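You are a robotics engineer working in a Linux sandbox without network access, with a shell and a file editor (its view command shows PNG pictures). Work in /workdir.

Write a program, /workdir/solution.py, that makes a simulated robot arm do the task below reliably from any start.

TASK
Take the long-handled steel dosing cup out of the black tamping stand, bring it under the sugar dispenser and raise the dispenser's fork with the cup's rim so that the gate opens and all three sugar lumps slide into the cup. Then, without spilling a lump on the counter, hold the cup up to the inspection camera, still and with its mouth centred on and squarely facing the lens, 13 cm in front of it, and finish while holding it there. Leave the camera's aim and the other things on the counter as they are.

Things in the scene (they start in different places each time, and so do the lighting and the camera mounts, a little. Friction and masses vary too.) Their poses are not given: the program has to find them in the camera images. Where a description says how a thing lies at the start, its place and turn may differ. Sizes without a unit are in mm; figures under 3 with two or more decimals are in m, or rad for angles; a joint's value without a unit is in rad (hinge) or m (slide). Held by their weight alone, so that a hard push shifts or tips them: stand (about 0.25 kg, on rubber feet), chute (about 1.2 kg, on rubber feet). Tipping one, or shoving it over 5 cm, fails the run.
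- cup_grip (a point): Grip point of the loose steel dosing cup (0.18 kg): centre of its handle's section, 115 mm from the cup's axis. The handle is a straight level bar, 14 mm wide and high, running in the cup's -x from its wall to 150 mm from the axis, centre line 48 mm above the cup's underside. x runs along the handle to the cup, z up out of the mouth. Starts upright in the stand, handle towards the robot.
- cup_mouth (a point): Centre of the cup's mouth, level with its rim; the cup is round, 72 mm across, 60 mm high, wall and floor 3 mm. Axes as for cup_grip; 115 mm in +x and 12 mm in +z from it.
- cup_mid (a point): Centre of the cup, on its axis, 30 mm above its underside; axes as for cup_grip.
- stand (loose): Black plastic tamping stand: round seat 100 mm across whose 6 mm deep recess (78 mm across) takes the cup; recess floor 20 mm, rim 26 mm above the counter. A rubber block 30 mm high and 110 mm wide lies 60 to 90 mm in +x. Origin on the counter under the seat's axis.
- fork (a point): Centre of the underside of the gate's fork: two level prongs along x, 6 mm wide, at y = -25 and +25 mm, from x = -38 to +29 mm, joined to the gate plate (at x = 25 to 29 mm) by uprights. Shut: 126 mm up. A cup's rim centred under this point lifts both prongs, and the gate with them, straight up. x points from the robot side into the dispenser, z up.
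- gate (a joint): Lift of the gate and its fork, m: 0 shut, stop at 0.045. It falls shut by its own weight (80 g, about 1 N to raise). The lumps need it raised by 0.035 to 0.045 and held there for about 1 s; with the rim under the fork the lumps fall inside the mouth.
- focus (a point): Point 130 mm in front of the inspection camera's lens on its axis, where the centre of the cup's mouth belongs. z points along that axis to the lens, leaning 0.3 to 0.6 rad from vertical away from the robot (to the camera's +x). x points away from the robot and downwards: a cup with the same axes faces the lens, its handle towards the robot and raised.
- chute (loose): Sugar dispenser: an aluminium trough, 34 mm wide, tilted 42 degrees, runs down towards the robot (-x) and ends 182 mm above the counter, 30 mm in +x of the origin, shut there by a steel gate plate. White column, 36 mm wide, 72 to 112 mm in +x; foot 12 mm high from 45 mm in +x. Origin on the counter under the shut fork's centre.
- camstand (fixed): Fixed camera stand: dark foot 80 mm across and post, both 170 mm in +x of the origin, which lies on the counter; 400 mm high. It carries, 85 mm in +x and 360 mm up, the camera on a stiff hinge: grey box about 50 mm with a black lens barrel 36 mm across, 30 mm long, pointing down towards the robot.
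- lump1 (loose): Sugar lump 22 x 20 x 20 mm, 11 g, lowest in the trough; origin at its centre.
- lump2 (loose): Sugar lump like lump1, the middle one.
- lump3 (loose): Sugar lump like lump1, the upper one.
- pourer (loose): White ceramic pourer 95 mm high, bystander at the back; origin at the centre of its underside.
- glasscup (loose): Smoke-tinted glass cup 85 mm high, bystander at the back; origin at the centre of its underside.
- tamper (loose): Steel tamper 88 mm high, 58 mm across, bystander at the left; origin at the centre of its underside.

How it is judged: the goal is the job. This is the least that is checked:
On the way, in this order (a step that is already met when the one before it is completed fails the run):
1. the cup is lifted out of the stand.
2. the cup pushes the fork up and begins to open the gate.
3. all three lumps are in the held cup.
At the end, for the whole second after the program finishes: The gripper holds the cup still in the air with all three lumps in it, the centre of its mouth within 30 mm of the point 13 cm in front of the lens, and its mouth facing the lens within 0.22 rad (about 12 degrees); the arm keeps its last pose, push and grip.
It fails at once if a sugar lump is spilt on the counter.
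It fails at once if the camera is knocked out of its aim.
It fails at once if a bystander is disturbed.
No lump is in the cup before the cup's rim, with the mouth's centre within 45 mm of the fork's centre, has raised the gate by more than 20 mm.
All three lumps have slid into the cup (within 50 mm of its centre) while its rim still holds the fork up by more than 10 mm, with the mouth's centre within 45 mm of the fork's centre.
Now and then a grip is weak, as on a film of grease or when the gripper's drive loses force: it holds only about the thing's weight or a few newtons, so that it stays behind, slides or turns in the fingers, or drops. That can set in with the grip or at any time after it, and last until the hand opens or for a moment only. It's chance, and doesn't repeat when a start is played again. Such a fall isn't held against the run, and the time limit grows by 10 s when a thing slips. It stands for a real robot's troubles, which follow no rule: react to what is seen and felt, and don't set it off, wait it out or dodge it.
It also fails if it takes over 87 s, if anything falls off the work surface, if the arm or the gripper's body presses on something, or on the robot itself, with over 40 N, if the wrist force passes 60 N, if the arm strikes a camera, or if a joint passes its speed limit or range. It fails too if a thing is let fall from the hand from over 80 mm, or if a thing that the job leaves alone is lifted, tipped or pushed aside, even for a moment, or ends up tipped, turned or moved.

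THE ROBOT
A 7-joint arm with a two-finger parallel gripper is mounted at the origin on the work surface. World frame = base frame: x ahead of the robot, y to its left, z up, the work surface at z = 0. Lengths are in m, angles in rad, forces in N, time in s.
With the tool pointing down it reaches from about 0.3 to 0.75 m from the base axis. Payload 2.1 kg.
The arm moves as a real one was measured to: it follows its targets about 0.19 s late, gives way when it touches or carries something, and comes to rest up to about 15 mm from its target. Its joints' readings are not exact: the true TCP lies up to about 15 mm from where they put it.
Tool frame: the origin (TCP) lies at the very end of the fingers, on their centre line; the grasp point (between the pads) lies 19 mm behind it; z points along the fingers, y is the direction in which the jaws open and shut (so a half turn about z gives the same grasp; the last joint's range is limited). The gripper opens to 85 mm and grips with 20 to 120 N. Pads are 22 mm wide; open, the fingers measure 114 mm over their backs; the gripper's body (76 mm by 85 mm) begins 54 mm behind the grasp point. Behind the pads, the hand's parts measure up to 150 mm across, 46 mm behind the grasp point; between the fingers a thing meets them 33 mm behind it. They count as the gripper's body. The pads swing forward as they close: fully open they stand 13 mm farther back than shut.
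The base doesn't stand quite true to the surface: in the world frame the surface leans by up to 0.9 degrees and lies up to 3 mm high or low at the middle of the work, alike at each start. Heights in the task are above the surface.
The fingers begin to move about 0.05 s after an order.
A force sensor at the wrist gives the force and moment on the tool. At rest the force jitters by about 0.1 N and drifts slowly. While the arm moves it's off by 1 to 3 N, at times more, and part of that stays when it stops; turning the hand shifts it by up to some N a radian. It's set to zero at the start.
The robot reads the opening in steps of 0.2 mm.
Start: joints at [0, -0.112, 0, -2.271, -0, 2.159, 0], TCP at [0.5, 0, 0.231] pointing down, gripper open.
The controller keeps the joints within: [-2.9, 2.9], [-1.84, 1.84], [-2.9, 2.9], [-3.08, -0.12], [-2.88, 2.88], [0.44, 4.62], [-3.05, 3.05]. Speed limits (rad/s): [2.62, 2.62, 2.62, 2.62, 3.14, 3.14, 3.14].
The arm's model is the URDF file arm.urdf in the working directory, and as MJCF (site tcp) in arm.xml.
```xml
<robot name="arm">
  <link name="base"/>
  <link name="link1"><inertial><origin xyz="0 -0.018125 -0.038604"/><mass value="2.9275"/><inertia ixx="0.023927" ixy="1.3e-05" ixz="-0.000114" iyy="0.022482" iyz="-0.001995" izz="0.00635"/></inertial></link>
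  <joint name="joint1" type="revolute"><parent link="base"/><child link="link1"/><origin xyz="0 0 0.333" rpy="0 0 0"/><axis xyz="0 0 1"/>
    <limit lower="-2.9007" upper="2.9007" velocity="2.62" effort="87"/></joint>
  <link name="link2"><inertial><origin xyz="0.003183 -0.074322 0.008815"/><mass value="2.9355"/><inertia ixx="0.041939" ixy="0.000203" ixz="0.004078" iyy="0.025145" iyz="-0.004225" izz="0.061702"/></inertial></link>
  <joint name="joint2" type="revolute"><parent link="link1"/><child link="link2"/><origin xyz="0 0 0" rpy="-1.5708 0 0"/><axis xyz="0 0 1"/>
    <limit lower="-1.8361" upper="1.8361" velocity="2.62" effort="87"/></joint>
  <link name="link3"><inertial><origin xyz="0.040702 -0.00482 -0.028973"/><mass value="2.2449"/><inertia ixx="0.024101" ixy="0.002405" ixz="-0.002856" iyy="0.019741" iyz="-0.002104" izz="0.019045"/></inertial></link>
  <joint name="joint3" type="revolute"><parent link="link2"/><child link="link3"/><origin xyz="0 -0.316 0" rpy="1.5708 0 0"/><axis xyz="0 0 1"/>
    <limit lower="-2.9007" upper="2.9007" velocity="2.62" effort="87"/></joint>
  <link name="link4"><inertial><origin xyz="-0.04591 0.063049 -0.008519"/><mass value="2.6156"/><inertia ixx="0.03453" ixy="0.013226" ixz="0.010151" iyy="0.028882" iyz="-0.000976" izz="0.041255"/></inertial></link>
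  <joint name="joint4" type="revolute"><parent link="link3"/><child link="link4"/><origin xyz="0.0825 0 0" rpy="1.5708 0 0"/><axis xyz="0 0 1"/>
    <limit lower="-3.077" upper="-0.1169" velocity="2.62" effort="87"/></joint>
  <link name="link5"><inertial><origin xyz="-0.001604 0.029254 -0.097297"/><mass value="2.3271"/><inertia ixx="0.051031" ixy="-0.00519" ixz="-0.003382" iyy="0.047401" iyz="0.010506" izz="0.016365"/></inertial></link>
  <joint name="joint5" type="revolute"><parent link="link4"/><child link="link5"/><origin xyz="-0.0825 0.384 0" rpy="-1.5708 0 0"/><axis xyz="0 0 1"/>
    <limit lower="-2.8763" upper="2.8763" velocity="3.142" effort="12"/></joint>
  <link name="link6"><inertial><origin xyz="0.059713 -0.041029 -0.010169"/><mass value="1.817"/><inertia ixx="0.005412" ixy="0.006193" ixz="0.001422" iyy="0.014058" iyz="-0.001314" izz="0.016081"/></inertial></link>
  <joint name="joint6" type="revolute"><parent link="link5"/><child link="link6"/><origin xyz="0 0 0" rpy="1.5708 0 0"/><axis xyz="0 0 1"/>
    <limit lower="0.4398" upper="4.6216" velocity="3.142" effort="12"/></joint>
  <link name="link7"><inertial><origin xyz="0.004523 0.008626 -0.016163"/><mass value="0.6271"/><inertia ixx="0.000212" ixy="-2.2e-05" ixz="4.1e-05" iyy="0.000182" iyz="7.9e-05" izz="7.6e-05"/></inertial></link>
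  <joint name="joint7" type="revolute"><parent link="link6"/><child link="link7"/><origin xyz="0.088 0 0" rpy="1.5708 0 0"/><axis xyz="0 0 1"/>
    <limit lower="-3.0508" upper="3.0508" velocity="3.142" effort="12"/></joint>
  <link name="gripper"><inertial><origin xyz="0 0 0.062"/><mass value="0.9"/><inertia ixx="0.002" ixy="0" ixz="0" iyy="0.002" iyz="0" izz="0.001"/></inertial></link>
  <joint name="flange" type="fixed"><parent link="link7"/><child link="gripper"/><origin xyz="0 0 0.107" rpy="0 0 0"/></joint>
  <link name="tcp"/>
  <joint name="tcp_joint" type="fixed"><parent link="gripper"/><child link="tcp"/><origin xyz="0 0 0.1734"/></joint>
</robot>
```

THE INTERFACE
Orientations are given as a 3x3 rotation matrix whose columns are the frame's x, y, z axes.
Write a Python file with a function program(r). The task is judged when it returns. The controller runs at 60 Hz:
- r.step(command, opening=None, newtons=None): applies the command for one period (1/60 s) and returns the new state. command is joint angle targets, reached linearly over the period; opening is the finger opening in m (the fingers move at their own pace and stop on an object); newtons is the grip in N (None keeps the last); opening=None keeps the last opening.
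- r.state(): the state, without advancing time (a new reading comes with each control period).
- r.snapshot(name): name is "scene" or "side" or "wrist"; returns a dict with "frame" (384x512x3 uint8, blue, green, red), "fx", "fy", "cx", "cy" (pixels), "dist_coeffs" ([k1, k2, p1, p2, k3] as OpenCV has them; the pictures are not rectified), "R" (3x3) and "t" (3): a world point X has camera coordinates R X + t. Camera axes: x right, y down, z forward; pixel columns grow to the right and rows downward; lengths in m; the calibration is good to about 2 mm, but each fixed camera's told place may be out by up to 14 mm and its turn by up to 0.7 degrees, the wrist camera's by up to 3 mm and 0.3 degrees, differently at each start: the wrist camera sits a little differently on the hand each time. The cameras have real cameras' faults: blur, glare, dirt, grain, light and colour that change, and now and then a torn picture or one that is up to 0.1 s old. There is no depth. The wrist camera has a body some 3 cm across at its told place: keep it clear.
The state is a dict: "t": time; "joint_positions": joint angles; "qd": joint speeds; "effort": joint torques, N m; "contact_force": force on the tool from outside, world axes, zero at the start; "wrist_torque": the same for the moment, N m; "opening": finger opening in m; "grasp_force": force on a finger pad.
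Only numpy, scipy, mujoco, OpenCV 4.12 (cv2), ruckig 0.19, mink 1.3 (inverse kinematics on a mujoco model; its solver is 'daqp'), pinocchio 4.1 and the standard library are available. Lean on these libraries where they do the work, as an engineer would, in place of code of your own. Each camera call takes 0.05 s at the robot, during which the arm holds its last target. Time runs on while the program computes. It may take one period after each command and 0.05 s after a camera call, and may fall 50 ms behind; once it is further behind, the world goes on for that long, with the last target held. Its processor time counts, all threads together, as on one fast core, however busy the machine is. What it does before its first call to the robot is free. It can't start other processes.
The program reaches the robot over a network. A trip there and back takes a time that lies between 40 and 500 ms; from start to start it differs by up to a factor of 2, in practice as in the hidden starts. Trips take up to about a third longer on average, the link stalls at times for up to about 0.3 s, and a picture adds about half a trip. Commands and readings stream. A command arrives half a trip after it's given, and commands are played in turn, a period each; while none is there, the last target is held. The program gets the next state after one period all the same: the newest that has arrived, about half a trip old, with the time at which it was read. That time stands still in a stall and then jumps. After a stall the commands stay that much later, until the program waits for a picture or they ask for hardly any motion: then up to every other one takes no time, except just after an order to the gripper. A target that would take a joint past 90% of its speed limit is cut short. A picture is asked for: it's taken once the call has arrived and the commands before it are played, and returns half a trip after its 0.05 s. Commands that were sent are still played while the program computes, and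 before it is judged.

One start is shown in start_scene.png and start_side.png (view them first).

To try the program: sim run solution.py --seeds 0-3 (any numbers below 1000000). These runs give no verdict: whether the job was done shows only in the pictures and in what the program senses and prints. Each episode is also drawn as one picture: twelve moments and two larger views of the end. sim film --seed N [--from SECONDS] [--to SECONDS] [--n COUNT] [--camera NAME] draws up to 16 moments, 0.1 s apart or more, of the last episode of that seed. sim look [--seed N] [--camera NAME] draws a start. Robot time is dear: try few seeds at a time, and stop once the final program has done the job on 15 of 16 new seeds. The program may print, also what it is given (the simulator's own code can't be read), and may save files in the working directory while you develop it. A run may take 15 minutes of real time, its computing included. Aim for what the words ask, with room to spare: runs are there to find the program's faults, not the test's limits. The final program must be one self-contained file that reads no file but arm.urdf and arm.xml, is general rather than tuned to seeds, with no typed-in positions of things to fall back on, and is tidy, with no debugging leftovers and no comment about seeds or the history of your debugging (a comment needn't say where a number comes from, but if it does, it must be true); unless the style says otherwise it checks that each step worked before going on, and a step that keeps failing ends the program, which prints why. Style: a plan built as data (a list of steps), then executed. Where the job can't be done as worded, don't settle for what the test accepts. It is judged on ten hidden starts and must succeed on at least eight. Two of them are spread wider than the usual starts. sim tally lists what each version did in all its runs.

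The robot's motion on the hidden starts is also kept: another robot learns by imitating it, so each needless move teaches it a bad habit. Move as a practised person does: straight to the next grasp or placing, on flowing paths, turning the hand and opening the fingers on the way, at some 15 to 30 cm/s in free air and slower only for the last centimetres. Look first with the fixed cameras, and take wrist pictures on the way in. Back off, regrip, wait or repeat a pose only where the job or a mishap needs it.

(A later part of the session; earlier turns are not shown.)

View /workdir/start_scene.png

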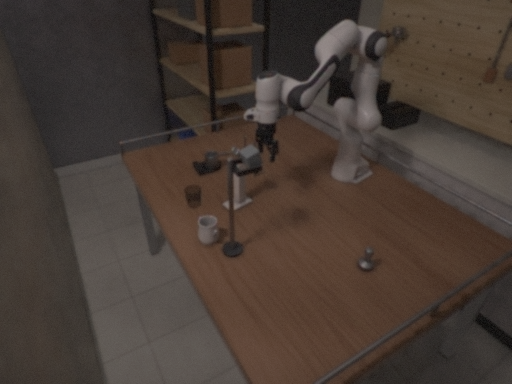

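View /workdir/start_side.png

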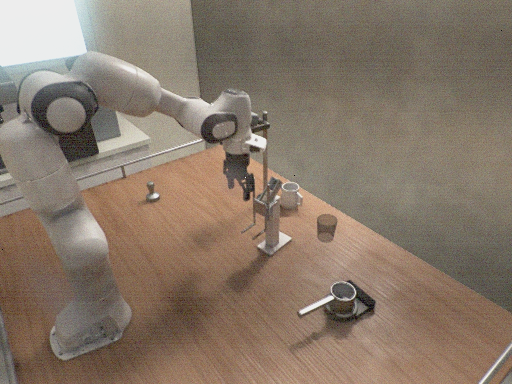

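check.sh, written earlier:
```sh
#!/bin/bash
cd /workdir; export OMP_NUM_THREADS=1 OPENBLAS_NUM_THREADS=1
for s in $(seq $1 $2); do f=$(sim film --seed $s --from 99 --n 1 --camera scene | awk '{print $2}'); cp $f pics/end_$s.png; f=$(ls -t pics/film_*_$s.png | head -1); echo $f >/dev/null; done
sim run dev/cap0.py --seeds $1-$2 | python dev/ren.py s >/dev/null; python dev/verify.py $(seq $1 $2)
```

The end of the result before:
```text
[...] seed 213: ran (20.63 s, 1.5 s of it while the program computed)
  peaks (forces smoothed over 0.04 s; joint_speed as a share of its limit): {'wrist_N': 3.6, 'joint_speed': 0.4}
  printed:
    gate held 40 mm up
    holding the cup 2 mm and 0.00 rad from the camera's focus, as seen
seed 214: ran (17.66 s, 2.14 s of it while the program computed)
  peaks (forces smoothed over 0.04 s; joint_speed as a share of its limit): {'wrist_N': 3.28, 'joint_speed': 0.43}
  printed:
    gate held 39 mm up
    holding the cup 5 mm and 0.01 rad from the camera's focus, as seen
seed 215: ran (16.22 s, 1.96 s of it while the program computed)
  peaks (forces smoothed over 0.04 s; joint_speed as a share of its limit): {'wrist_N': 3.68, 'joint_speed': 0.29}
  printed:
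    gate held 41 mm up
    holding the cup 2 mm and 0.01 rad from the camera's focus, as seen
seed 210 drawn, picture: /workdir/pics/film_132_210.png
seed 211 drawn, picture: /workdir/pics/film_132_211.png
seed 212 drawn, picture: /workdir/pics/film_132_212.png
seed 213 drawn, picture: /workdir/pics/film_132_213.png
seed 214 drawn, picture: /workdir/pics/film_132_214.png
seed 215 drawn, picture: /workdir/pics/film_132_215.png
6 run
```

```bash
cd /workdir && export OMP_NUM_THREADS=1 OPENBLAS_NUM_THREADS=1 && cat dev/check.sh; cat dev/ends.py; bash dev/check.sh 210 215 2>&1 | tail -20
```

View /workdir/pics/film_132_213.png

```text
#!/bin/bash
cd /workdir; export OMP_NUM_THREADS=1 OPENBLAS_NUM_THREADS=1
for s in $(seq $1 $2); do f=$(sim film --seed $s --from 99 --n 1 --camera scene | awk '{print $2}'); cp $f pics/end_$s.png; f=$(ls -t pics/film_*_$s.png | head -1); echo $f >/dev/null; done
sim run dev/cap0.py --seeds $1-$2 | python dev/ren.py s >/dev/null; python dev/verify.py $(seq $1 $2)
import sys,glob,cv2,numpy as np
from viz import sheet
ims=[]
for seed in sys.argv[1:]:
    f=max(glob.glob(f'pics/film_*_{seed}.png'),key=lambda f:int(f.split('_')[1])); im=cv2.imread(f)
    side=cv2.resize(im[675+40:675+400,600+120:600+560],None,fx=1.35,fy=1.35,interpolation=cv2.INTER_CUBIC); sc=cv2.resize(im[450+40:450+200,900+70:900+240],(round(170*486/160),486),interpolation=cv2.INTER_CUBIC)
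    t=np.hstack([side,sc]); t=np.uint8(np.clip(t/np.percentile(t,99)*245,0,255)); cv2.putText(t,seed,(5,25),0,.8,(0,255,255),2); ims.append(t)
sheet('pics/z.png',ims,2)
210 mouth 14 mm, 0.03 rad off; clarity camera 0.42 cup 0.55
211 mouth 2 mm, 0.04 rad off; clarity camera 0.55 cup 0.60
212 mouth 10 mm, 0.06 rad off; clarity camera 0.51 cup 0.62
213 mouth 11 mm, 0.08 rad off; clarity camera 0.54 cup 0.50
214 mouth 11 mm, 0.07 rad off; clarity camera 0.53 cup 0.49
215 mouth 15 mm, 0.03 rad off; clarity camera 0.56 cup 0.59
```

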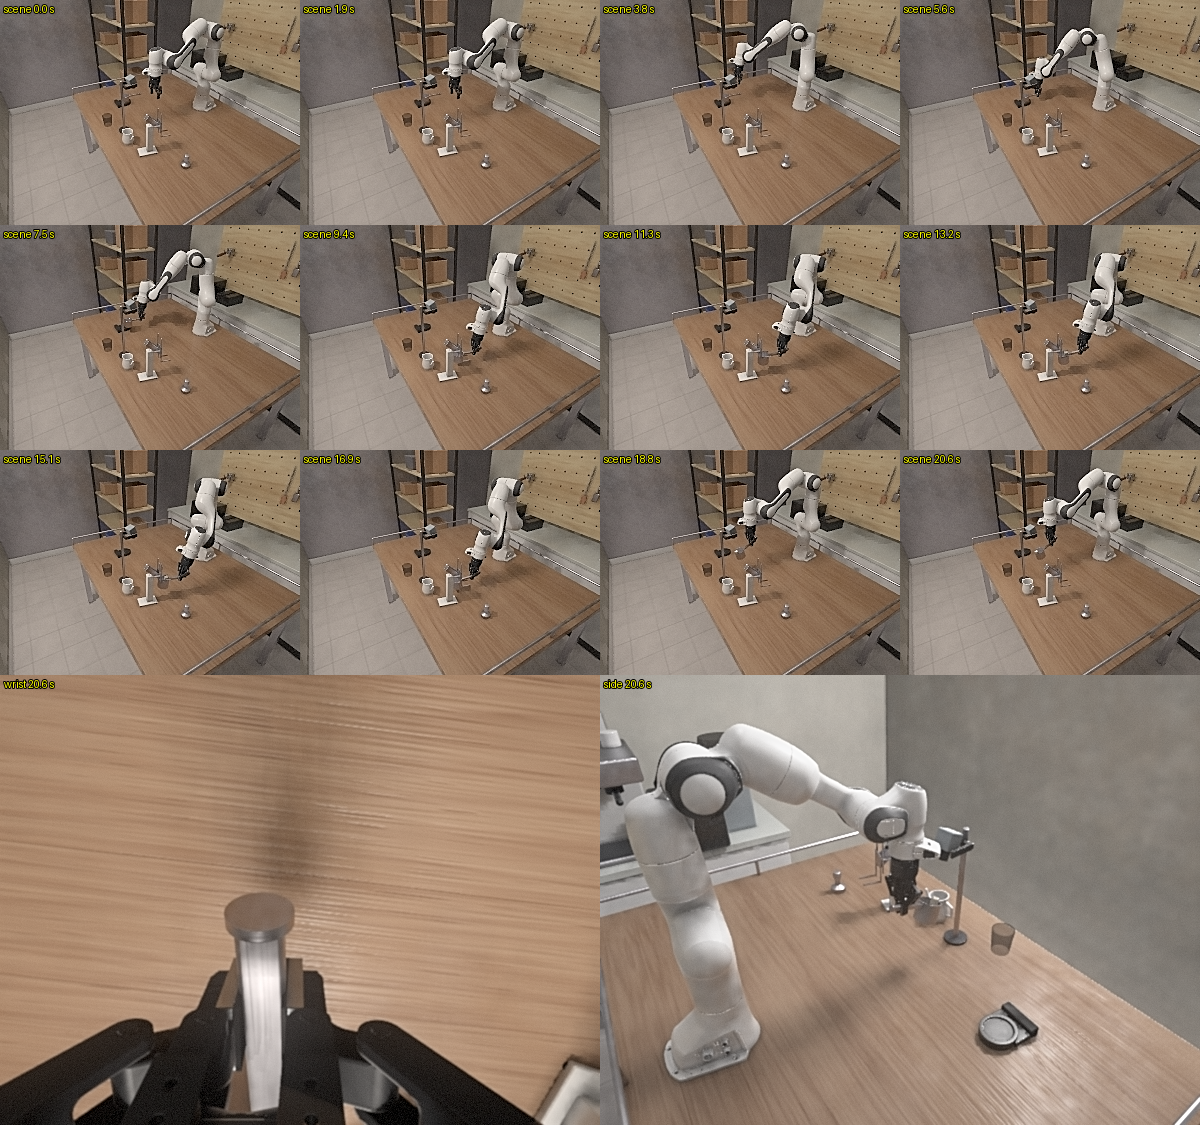

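View /workdir/pics/z.png

```bash
cd /workdir && sim tally | tail -30; ls pics/film_*_2[01][0-9].png | tr '\n' ' '
```

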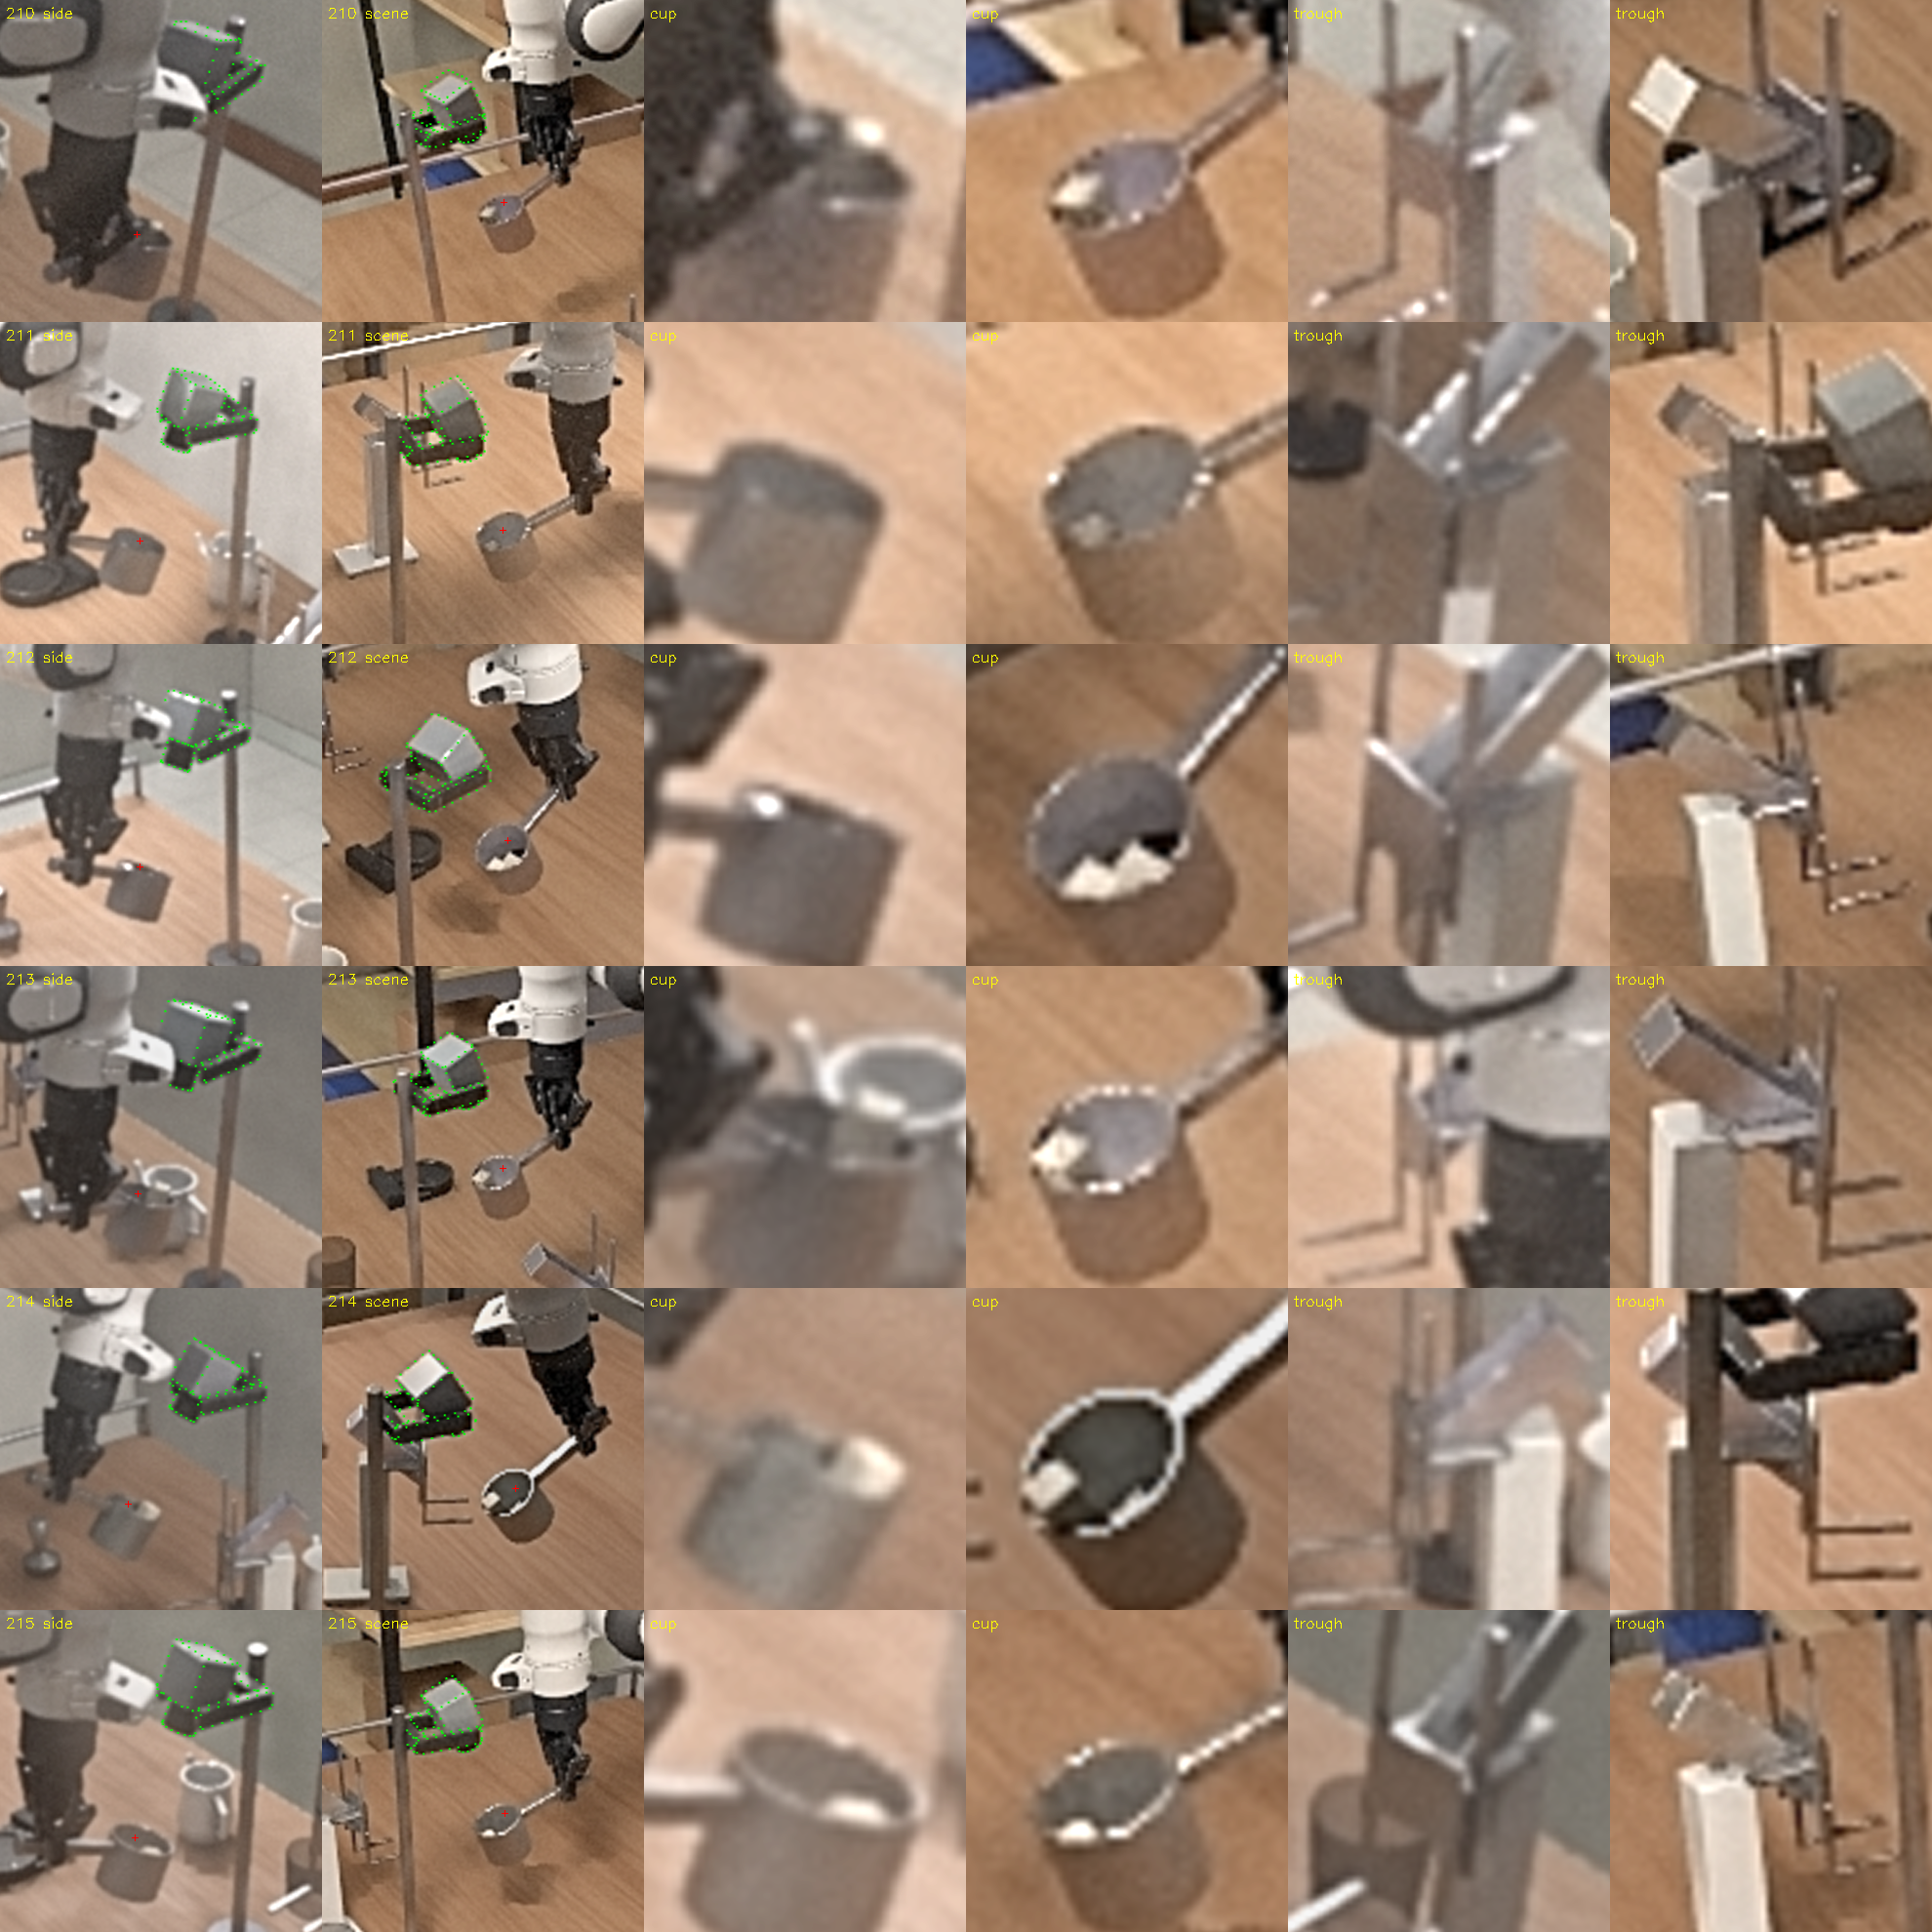

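```text
versions 1-15: 102 runs
version 16, dev/recorded.py: 1 runs, on seeds 36; peak wrist force 3 N, highest fall 58 mm, largest shift of a thing to be left alone 0 mm
version 17, dev/recorded.py: 1 runs, on seeds 38; peak wrist force 3 N, highest fall 58 mm, largest shift of a thing to be left alone 0 mm
version 18, dev/recorded.py: 1 runs, on seeds 47; peak wrist force 3 N, highest fall 61 mm, largest shift of a thing to be left alone 0 mm
version 19, dev/recorded.py: 1 runs, on seeds 12; peak wrist force 3 N, highest fall 59 mm, largest shift of a thing to be left alone 0 mm
version 20, dev/recorded.py: 1 runs, on seeds 13; peak wrist force 3 N, highest fall 53 mm, largest shift of a thing to be left alone 0 mm
version 21, dev/recorded.py: 1 runs, on seeds 14; peak wrist force 4 N, highest fall 62 mm, largest shift of a thing to be left alone 0 mm
version 22, dev/recorded.py: 1 runs, on seeds 15; peak wrist force 4 N, highest fall 49 mm, largest shift of a thing to be left alone 0 mm
version 23, dev/recorded.py: 4 runs, on seeds 19-21,55; peak wrist force 4 N, highest fall 62 mm, largest shift of a thing to be left alone 1 mm
version 24, solution.py: 4 runs, on seeds 100-103; peak wrist force 3 N, highest fall 48 mm, largest shift of a thing to be left alone 0 mm
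version 25, dev/recorded.py: 1 runs, on seeds 45; peak wrist force 4 N, highest fall 60 mm, largest shift of a thing to be left alone 0 mm
version 26, dev/recorded.py: 4 runs, on seeds 15,21,25,45; peak wrist force 4 N, highest fall 64 mm, largest shift of a thing to be left alone 0 mm
version 27, solution.py as it stands: 16 runs, on seeds 200-215; peak wrist force 4 N, highest fall 62 mm, largest shift of a thing to be left alone 1 mm
pics/film_110_200.png pics/film_110_201.png pics/film_110_202.png pics/film_110_203.png pics/film_120_204.png pics/film_120_205.png pics/film_120_206.png pics/film_120_207.png pics/film_120_208.png pics/film_120_209.png pics/film_132_210.png pics/film_132_211.png pics/film_132_212.png pics/film_132_213.png pics/film_132_214.png pics/film_132_215.png
```

```bash
cd /workdir && export OMP_NUM_THREADS=1 OPENBLAS_NUM_THREADS=1 && sim tally --help 2>&1 | head -20; PYTHONPATH=dev python dev/ends.py 200 201 202 203 204 205 206 207 && cp pics/z.png pics/z_a.png && PYTHONPATH=dev python dev/ends.py 208 209 210 211 212 213 214 215 && cp pics/z.png pics/z_b.png
```

View /workdir/pics/z_a.png

View /workdir/pics/z_b.png

```bash
cd /workdir && wc -l solution.py && cat solution.py | head -420
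```

```text
usage: sim tally [-h] [program]

positional arguments:
  program

options:
  -h, --help  show this help message and exit
Traceback (most recent call last):
  File "/workdir/dev/ends.py", line 1, in <module>
    import sys,glob,cv2,numpy as np
ModuleNotFoundError: No module named 'cv2'
```

```text
The path /workdir/pics/z_a.png does not exist. Please provide a valid path.
```

```text
The path /workdir/pics/z_b.png does not exist. Please provide a valid path.
```

```text
1254 solution.py
"""Take the dosing cup, fill it at the sugar dispenser and hold it up to the inspection camera.

Scene fits wireframes of the things to the pictures, Arm follows smooth paths, and Job holds the steps
that PLAN, at the end of the file, puts in order. Poses are 4x4 matrices; the cup's frame is that of its mouth.
"""
from collections import Counter, deque, namedtuple

import cv2
import mink
import mujoco
import numpy as np
from ruckig import ControlInterface, InputParameter, OutputParameter, Result, Ruckig
from scipy.interpolate import BPoly, CubicSpline
from scipy.ndimage import gaussian_filter1d, minimum_filter1d
from scipy.optimize import least_squares
from scipy.spatial.transform import Rotation

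cv2.setNumThreads(1)

MM = 1e-3
PERIOD = 1 / 60
AXES = np.eye(3)
UP = AXES[2]


class Failed(Exception):
    """A step did not do what it should."""


def pose(position=(0, 0, 0), yaw=0.0, pitch=0.0):
    matrix = np.eye(4)
    matrix[:3, :3], matrix[:3, 3] = Rotation.from_euler("ZY", [yaw, pitch]).as_matrix(), position
    return matrix


def shifted(frame, offset):
    """The frame moved by an offset in world axes."""
    return pose(offset) @ frame


def heading(frame):
    return np.arctan2(-frame[0, 1], frame[1, 1])


def mismatch(frame, other):
    """Distance between two frames, and the angle between their z axes."""
    return np.linalg.norm(frame[:3, 3] - other[:3, 3]), np.arccos(min(frame[:3, 2] @ other[:3, 2], 1))


def ease(u):
    u = np.clip(u, 0, 1)
    return u * u * (3 - 2 * u)


def body_pose(data, name):
    matrix, body = np.eye(4), data.body(name)
    matrix[:3, :3], matrix[:3, 3] = body.xmat.reshape(3, 3), body.xpos
    return matrix


# ---------------------------------------------------------------- shapes

SLIDE, HINGE = mujoco.mjtJoint.mjJNT_SLIDE, mujoco.mjtJoint.mjJNT_HINGE
BOX, CYLINDER, CAPSULE = mujoco.mjtGeom.mjGEOM_BOX, mujoco.mjtGeom.mjGEOM_CYLINDER, mujoco.mjtGeom.mjGEOM_CAPSULE
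SOLID, HULL, LINE, ABSENT = range(4)     # geom groups: a hull only hides things, a line is only seen


def box(x0, x1, y0, y1, z0, z1, group=SOLID):
    low, high = MM * np.array([x0, y0, z0]), MM * np.array([x1, y1, z1])
    return dict(type=BOX, pos=(low + high) / 2, size=np.maximum(abs(high - low) / 2, 1e-5), group=group)


def pair(x0, x1, y0, y1, z0, z1, group=SOLID):
    return [box(x0, x1, side * y0, side * y1, z0, z1, group) for side in (-1, 1)]


def drum(radius, z0, z1, group=SOLID):
    return dict(type=CYLINDER, pos=[0, 0, MM * (z0 + z1) / 2], group=group,
                size=[MM * radius, max(MM * (z1 - z0) / 2, 1e-5), 0])


def limb(radius, start, end):
    return dict(type=CAPSULE, fromto=MM * np.r_[start, end], size=[MM * radius, 0, 0], group=HULL)


def rigid(shift, turn):
    """Six freedoms with the given standard deviations."""
    spread = np.r_[np.broadcast_to(shift, 3), np.broadcast_to(turn, 3)]
    return [(SLIDE if k < 3 else HINGE, k % 3, spread[k]) for k in range(6)]


BOWL = [drum(36, -60, 0), drum(33, 0, 0, LINE)]
HANDLE = [box(-150, -36, -6.9, 6.9, -18, -6), dict(drum(10, 0, 4), pos=[-0.152, 0, -0.012], quat=[1, 0, 1, 0])]
ON_COUNTER = [(SLIDE, 0, 0.05), (SLIDE, 1, 0.05), (HINGE, 2, 0.3)]

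# Name, parent, place in the parent (mm), freedoms (kind, axis, standard deviation) and parts (mm).
# Sizes that the task doesn't give were estimated from pictures.
BODIES = [
    ("counter", "world", (500, 0, 0), [(SLIDE, 2, 0.002), (HINGE, 0, 0.008), (HINGE, 1, 0.008)],
     [box(-700, 700, -900, 900, -110, -10, HULL)]),
    ("stand", "counter", (0, 0, 0), ON_COUNTER,
     [drum(50, 1, 26), drum(39, 26, 26, LINE), box(60, 90, -55, 55, 1, 30), box(14, 60, -55, 55, 1, 15)]),
    ("cup", "stand", (0, 0, 80), rigid((0.001, 0.001, 0.0003), (0.002, 0.002, 0.2)), BOWL),
    ("handle", "cup", (0, 0, 0), [], HANDLE),
    ("column", "counter", (0, 0, 0), ON_COUNTER, []),
    ("chute", "column", (-100, 0, 0), [],
     [box(45, 165, -35, 35, 3.5, 12), box(72, 112, -18, 18, 12, 213)] + pair(31.5, 35.5, 27, 35, 164, 304)),
    ("trough", "chute", (30, 0, 182), [], [box(0, 124, -17, 17, -4, 24)]),
    ("gate", "chute", (0, 0, 126), [(SLIDE, 2, 1e-5)],
     [box(25, 29, -28, 28, 54, 104)] + pair(-38, 29, 22, 28, 0, 4.5) + pair(25, 29, 22, 28, 4.5, 54)),
    ("post", "counter", (0, 0, 0), ON_COUNTER, [drum(40, 0, 10), drum(9, 10, 400)]),
    ("bracket", "post", (-85, 0, 360), [], [box(61, 77, -32, 32, -10, 10)] + pair(-13, 77, 32, 40, -10, 10)),
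    ("head", "bracket", (0, 0, 0), [(HINGE, 1, 0.12)], [box(-24, 24, -28, 28, 0, 55), drum(18, -30, 0)]),
    ("tamper", "counter", (0, 0, 0), ON_COUNTER, [drum(29, 0, 12), drum(11, 12, 62), drum(15, 62, 86)]),
    ("pads", "gripper", (0, 0, 0), [], pair(-10, -10, 43, 50, 157, 157, LINE)
     + pair(-8, 8, 42.7, 42.7, 157, 157, LINE) + pair(11, 11, 42.7, 42.7, 134, 152, LINE)),
    ("grip", "gripper", (0, 0, 0), rigid((0.002, 0.0003, 0.002), (0.004, 0.015, 0.004)), []),
    ("held", "grip", (115, 0, 12), [], BOWL + HANDLE),
    ("side", "world", (0, 0, 0), rigid(0.007, 0.006), []),
    ("scene", "world", (0, 0, 0), rigid(0.007, 0.006), []),
    ("wrist", "gripper", (0, 0, 0), rigid(0.002, 0.003), []),
]
ARM_HULL = {
    "world": [limb(95, (-20, 0, 0), (0, 0, 60)), limb(70, (0, 0, 60), (0, 0, 333))],
    "link2": [limb(68, (0, 0, -65), (0, 0, 65)), limb(66, (0, 0, 0), (0, -270, 0))],
    "link4": [limb(62, (0, 0, -55), (0, 0, 55)), limb(62, (0, 0, 0), (-82, 110, 0))],
    "link5": [limb(60, (0, 0, -270), (0, 15, -180)), limb(48, (0, 30, -180), (0, 80, 0))],
    "link6": [limb(54, (0, 0, -10), (0, 0, 60)), limb(50, (88, 38, 0), (88, -60, 0))],
    "link7": [limb(32, (0, 0, 80), (42, 42, 80))],
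    "gripper": [drum(42, 0, 95, HULL), limb(22, (0, -45, 95), (0, 45, 95)), limb(16, (0, 0, 100), (0, 0, 160))],
}
# Each thing as the pieces (groups of bodies) that are laid over a picture as one.
PIECES = {"stand": [("stand",)], "cup": [("cup",), ("handle",)], "column": [("chute", "trough", "gate")],
          "post": [("post",)], "camera": [("bracket", "head")], "tamper": [("tamper",)], "held": [("held",)],
          "pads": [("pads",)]}
# For the search: the things that stand on each foot, the foot's radius, and whether it is dark (-1) or white (1).
FOOTPRINTS = {"stand": (("stand", "cup"), 0.06, -1), "column": (("column",), 0.045, 1),
              "post": (("post", "camera"), 0.04, -1)}
EVERYWHERE = np.array([(x, y) for x in np.arange(0.3, 1, 0.09) for y in np.arange(-0.63, 0.64, 0.09)
                       if np.hypot(x, y) < 1])
NOWHERE = (-9, 0)
NAMES = {"cup": "cup", "column": "dispenser", "post": "camera stand", "camera": "camera", "held": "held cup"}
HEAD_TILT = 0.45
JOINT_OFFSET = [0.007, 0.007, 0.007, 0.008, 0.014, 0.014, 0.014]
JOINT_PLAY = [0.001, 0.001, 0.001, 0.001, 0.002, 0.002, 0.002]
CLEAR, SURE = 0.2, 0.28               # clarity of a fit that is believed, and of one that ends a search
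EDGE_REACH = 4, 3, 2.5, 2, 2, 1.5     # pixels searched for an edge, in each round of a fit
EDGE_NOISE = 1.2                      # pixels; generous, as neighbouring samples err alike


def bodies_of(*things):
    return [body for thing in things for piece in PIECES[thing] for body in piece]


def edge_samples(kind, size):
    """Rows of point, step and flank along a part's edges. A drum's flanks depend on where it is seen from."""
    step = np.clip(size.max() / 5, 2 * MM, 6 * MM)

    def along(half):
        count = round(2 * half / step)
        return half * ((2 * np.arange(count) + 1) / max(count, 1) - 1)

    def sides(half):
        return (half, -half) if half > 0.1 * MM else (0,)

    rows = []
    if kind == BOX:
        for a, b, c in ((0, 1, 2), (1, 2, 0), (2, 0, 1)):
            rows += [np.r_[u * AXES[a] + v * AXES[b] + w * AXES[c], step * AXES[a], 0]
                     for v in sides(size[b]) for w in sides(size[c]) for u in along(size[a])]
    else:
        rows += [[size[0] * np.cos(a), size[0] * np.sin(a), z, -step * np.sin(a), step * np.cos(a), 0, 0]
                 for z in sides(size[1]) for a in along(np.pi * size[0]) / size[0]]
        rows += [[0, 0, z, 0, 0, step, flank] for flank in sides(size[0]) for z in along(size[1])]
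    return np.array(rows)


# ---------------------------------------------------------------- pictures

class Picture:
    """A rectified picture as maps of brightness and redness in units of their noise."""

    def __init__(self, name, shot, joints):
        self.name, self.joints = name, joints
        self.focal, self.centre = np.array([shot["fx"], shot["fy"]]), np.array([shot["cx"], shot["cy"]])
        frame = shot["frame"]
        if np.any(shot["dist_coeffs"]):
            matrix = np.array([[shot["fx"], 0, shot["cx"]], [0, shot["fy"], shot["cy"]], [0, 0, 1]])
            frame = cv2.undistort(frame, matrix, np.asarray(shot["dist_coeffs"], float))
        self.size = np.array(frame.shape[1::-1])
        light = cv2.GaussianBlur(frame.astype(np.float32), (0, 0), 0.6)
        light = cv2.log(light + np.float32(0.15 * light[::8, ::8].mean() + 1))
        maps = cv2.transform(light, np.float32([[0.2, 0.5, 0.3], [-1, 0, 1]]))
        grain = np.median(abs(maps[1::4, 1::4] - maps[:-1:4, 1::4]), axis=(0, 1))
        self.grain = np.hypot(grain, np.float32([0.012, 0.008]))
        self.maps = maps / self.grain

        # Edge directions as (cos 2a, sin 2a) of the normal, faded where edges are faint.
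        self.scale = 2 if name == "wrist" else 1
        maps = cv2.pyrDown(self.maps) if name == "wrist" else self.maps
        gx, gy = (cv2.Sobel(maps, cv2.CV_32F, *order, scale=1 / 8) for order in ((1, 0), (0, 1)))
        xx, yy, xy = (product[..., 0] + product[..., 1] for product in (gx * gx, gy * gy, gx * gy))
        field = cv2.GaussianBlur(cv2.merge([xx - yy, 2 * xy, xx + yy]), (0, 0), 0.7)
        energy = 0.5 * field[..., 2] + 0.5 * cv2.blur(field[..., 2], (5, 5)) + 6
        self.border = 40
        self.directions = cv2.copyMakeBorder(field[..., :2] / energy[..., None], *[self.border] * 4,
                                             cv2.BORDER_CONSTANT)

    def slide(self, outline, reach):
        """An outline's agreement with the picture for each shift within reach, and those shifts."""
        n = round(reach / self.scale)
        windows = np.lib.stride_tricks.sliding_window_view(self.directions, (2 * n + 1, 2 * n + 1), axis=(0, 1))
        u, v = np.round(outline.pixels / self.scale).astype(int).T + self.border - n
        nx, ny = outline.normals.T
        wanted = np.float32(outline.weights * [nx * nx - ny * ny, 2 * nx * ny]).T
        steps = self.scale * np.arange(-n, n + 1)
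        return np.tensordot(wanted, windows[v, u], 2).ravel(), np.dstack(np.meshgrid(steps, steps)).reshape(-1, 2)

    def edges(self, outline, reach):
        """Distance along each normal to the clearest edge within reach, and how far to trust it (0 to 1)."""
        steps = np.arange(-reach - 1, reach + 1.1, 0.5)
        tangents = outline.normals[:, ::-1] * (-1, 1)
        profile = 0
        for aside in (-1.2, 0, 1.2):
            grid = np.float32((outline.pixels + aside * tangents)[:, None] + steps[:, None] * outline.normals[:, None])
            profile = profile + cv2.remap(self.maps, grid, None, cv2.INTER_LINEAR, borderMode=cv2.BORDER_REPLICATE) / 3
        slope, steps = np.linalg.norm(profile[:, 2:] - profile[:, :-2], axis=2), steps[2:-2]
        before, here, after = slope[:, :-2], slope[:, 1:-1], slope[:, 2:]
        trust = here ** 2 / (here ** 2 + 9) * (here >= before) * (here >= after)
        pick = np.arange(len(slope)), (trust * here ** 0.25 * np.exp(-(steps / reach) ** 2)).argmax(axis=1)
        before, here, after = before[pick], here[pick], after[pick]
        fraction = np.clip((before - after) / (2 * (before - 2 * here + after) - 1e-6), -0.5, 0.5)
        return steps[pick[1]] + 0.5 * fraction, trust[pick]


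# ---------------------------------------------------------------- what is where

Outline = namedtuple("Outline", "points bodies pixels normals weights")


def distinct(spots, apart=0.04):
    kept = []
    for spot in spots:
        if all(np.linalg.norm(np.subtract(spot, other)) > apart for other in kept):
            kept.append(np.array(spot))
    return kept


class Scene:
    """A wireframe model of the things, the arm and the cameras.

    All that is unknown (the things' places, the errors of the cameras and of the joints' readings) is a joint of
    this model. An iterated Kalman filter fits them together to the edges in the pictures. Its state is the
    model's joints (for the arm, the offsets of the readings), followed by the arm's play at its present pose."""

    def __init__(self):
        spec = mujoco.MjSpec.from_file("arm.xml")
        for name, parent, place, freedoms, parts in BODIES:
            body = spec.body(parent).add_body(name=name, pos=MM * np.array(place), mass=1, inertia=[1, 1, 1],
                                              ipos=UP, explicitinertial=True)
            for kind, axis, _ in freedoms:
                body.add_joint(type=kind, axis=AXES[axis])
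            for part in parts:
                body.add_geom(**part)
        for name, parts in ARM_HULL.items():
            for part in parts:
                spec.body(name).add_geom(**part)
        self.model = model = spec.compile()
        model.body_bvhadr[:] = -1      # without bounding volumes, mj_multiRay tests every part
        self.data = mujoco.MjData(model)
        self.mount("trough", pose(model.body("trough").pos, pitch=-np.radians(42)))
        self.mount("head", pose(pitch=HEAD_TILT))

        self.spread = np.r_[JOINT_OFFSET, np.zeros(model.nq - 7), JOINT_PLAY]
        for name, _, _, freedoms, _ in BODIES:
            self.spread[self.freedoms(name)] = [freedom[2] for freedom in freedoms]
        self.mean, self.cov = np.zeros(model.nq + 7), np.diag(self.spread ** 2)
        self.moves = np.zeros((model.nbody, model.nq))
        for body in range(1, model.nbody):
            self.moves[body] = self.moves[model.body_parentid[body]] + (model.jnt_bodyid == body)
        self.groups = model.geom_group.copy()
        self.samples = {geom: edge_samples(model.geom_type[geom], model.geom_size[geom])
                        for geom in np.flatnonzero(self.groups != HULL)}
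        self.set_holding(False)

    @property
    def offsets(self):
        """What to add to the joints' readings."""
        return self.mean[:7] + self.mean[-7:]

    def freedoms(self, name):
        return np.flatnonzero(self.model.jnt_bodyid == self.model.body(name).id)

    def geoms(self, bodies):
        return np.flatnonzero(np.isin(self.model.geom_bodyid, [self.model.body(name).id for name in bodies]))

    def mount(self, name, frame):
        body = self.model.body(name)
        body.pos[:] = frame[:3, 3]
        mujoco.mju_mat2Quat(body.quat, frame[:3, :3].ravel())

    def set_holding(self, holding):
        self.holding = holding
        self.model.geom_group[:] = self.groups
        self.model.geom_group[self.geoms(("cup", "handle") if holding else ("held",))] = ABSENT

    def take_cup(self, seat):
        """The cup now hangs in the hand, its grip point at this pose on the flange."""
        self.mount("grip", seat)
        self.mean[self.freedoms("grip")] = 0
        self.forget(self.freedoms("grip"))
        self.set_holding(True)

    def set_gate(self, lift):
        self.mean[self.freedoms("gate")] = np.clip(lift, 0, 0.045)
        self.forget(self.freedoms("gate"), 0.003 if lift else None)

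    def forget(self, which, spread=None):
        """Make the given unknowns independent of all else, with the given or their first uncertainty."""
        self.cov[which] = self.cov[:, which] = 0
        self.cov[which, which] = (self.spread[which] if spread is None else np.asarray(spread)) ** 2

    def doubt(self, name, spread):
        """Add to the uncertainty of a body's freedoms."""
        own = self.freedoms(name)
        self.cov[own, own] += np.square(spread)

    def arrange(self, joints):
        self.data.qpos[:] = self.mean[:-7]
        self.data.qpos[:7] = joints + self.offsets
        mujoco.mj_kinematics(self.model, self.data)

    def frame(self, name):
        return body_pose(self.data, name)

    def project(self, picture, points):
        camera = self.frame(picture.name)
        local = (points - camera[:3, 3]) @ camera[:3, :3]
        return local[:, :2] / np.maximum(local[:, 2:], 0.01) * picture.focal + picture.centre

    def unhidden(self, picture, points):
        """Which of the points the camera can see."""
        eye = self.frame(picture.name)[:3, 3].copy()
        u, v = self.project(picture, points).T
        seen = (u > 3) & (v > 3) & (u < picture.size[0] - 4) & (v < picture.size[1] - 4)
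        if picture.name == "wrist":      # the fingers fill the foot of the picture, but for the gap between them
            by_hand = np.linalg.norm(points - eye, axis=1) < 0.165
            seen &= (v < 238) | ((by_hand | ((v < 335) & (abs(u - 222) < 100))) & (not self.holding))
        rays = points[seen] - eye
        lengths = np.linalg.norm(rays, axis=1)
        rays /= lengths[:, None]
        opaque = np.array([1, picture.name != "wrist", 0, 0, 0, 0], np.uint8)
        hit, distance = np.zeros(len(rays), np.int32), np.zeros(len(rays))
        mujoco.mj_multiRay(self.model, self.data, eye, rays.ravel(), opaque, 1, -1, hit, distance, None, len(rays),
                           mujoco.mjMAXVAL)
        seen[seen] = (distance < 0) | (distance > lengths - MM)
        return seen

    def outline(self, picture, bodies):
        """The visible edges of the given bodies as they stand."""
        eye = self.frame(picture.name)[:3, 3]
        parts = []
        for geom in self.geoms(bodies):
            rows, centre, axes = self.samples[geom], self.data.geom_xpos[geom], self.data.geom_xmat[geom].reshape(3, 3)
            local = rows[:, :3]
            if self.model.geom_type[geom] == CYLINDER:
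                x, y, _ = (eye - centre) @ axes
                sine = min(self.model.geom_size[geom, 0] / np.hypot(x, y), 1)
                local = local + (np.outer(rows[:, 6], [-y, x, 0]) * np.sqrt(1 - sine ** 2)
                                 + np.outer(abs(rows[:, 6]), [x, y, 0]) * sine) / np.hypot(x, y)
            parts.append((centre + local @ axes.T, rows[:, 3:6] @ axes.T,
                          np.full(len(rows), self.model.geom_bodyid[geom])))
        points, steps, owners = map(np.concatenate, zip(*parts))
        seen = self.unhidden(picture, points)
        pixels = self.project(picture, points[seen])
        along = self.project(picture, (points + steps)[seen]) - pixels
        length = np.linalg.norm(along, axis=1) + 1e-9
        return Outline(points[seen], owners[seen], pixels, along[:, ::-1] * (-1, 1) / length[:, None],
                       np.minimum(length / 4, 2))

    def jacobian(self, picture, outline):
        """How an outline's pixels move with the state: (sample, pixel axis, state)."""
        camera = self.frame(picture.name)
        local = (outline.points - camera[:3, 3]) @ camera[:3, :3]
        slope = np.stack([camera[:3, k] - np.outer(local[:, k] / local[:, 2], camera[:3, 2]) for k in (0, 1)], axis=1)
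        slope *= (picture.focal / local[:, 2:])[..., None]
        hinge = (self.model.jnt_type == HINGE)[:, None]
        spin = self.data.xaxis * hinge
        drift = np.where(hinge, np.cross(self.data.xanchor, spin), self.data.xaxis)
        motion = slope @ drift.T + np.cross(outline.points[:, None], slope) @ spin.T
        motion *= (self.moves[outline.bodies] - self.moves[self.model.body(picture.name).id])[:, None]
        return np.concatenate([motion, motion[..., :7]], axis=2)

    def place(self, thing, spot, yaw):
        """Stand a thing at a spot on the counter; the cup stands on the stand where that is in the way."""
        if thing != "cup":
            self.mean[self.freedoms(thing)] = *(spot - self.model.body("counter").pos[:2]), yaw
            return
        stand = self.frame("stand")
        aside = np.linalg.norm(spot - stand[:2, 3])
        self.mean[self.freedoms("cup")] = 0
        self.mount("cup", np.linalg.inv(stand) @ pose((*spot, stand[2, 3] + (0.08 if aside < 0.06 else 0.06)), yaw))

    def likely_spots(self, picture, radius, shade, count=4):
        """Places on the counter where a picture shows a grey patch of the given size and shade."""
        cell = 0.008
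        x, y = np.meshgrid(np.arange(0.1, 1.1, cell), np.arange(-0.66, 0.66, cell))
        pixels = np.float32(self.project(picture, np.c_[x.ravel(), y.ravel(), np.full(x.size, 0.012)]))
        maps = cv2.remap(picture.maps * picture.grain, pixels.reshape(*x.shape, 2), None, cv2.INTER_LINEAR)
        patch = cv2.GaussianBlur(maps @ np.float32([0.6 * shade, -1]), (0, 0), 0.45 * radius / cell)
        score = cv2.morphologyEx(patch, cv2.MORPH_TOPHAT, np.ones((25, 25)))
        reach = np.hypot(x, y)
        peaks = (patch == cv2.dilate(patch, np.ones((9, 9)))) & (reach > 0.3) & (reach < 1) & (abs(y) < 1.5 * x)
        spots = np.c_[x[peaks], y[peaks], np.full(peaks.sum(), 0.03)][np.argsort(-score[peaks])]
        return spots[self.unhidden(picture, spots)][:count, :2]

    def match(self, picture, bodies, reach):
        """The best score of the bodies' outline within reach (m) of where they stand, and the shift to there."""
        self.arrange(picture.joints)
        outline = self.outline(picture, bodies)
```

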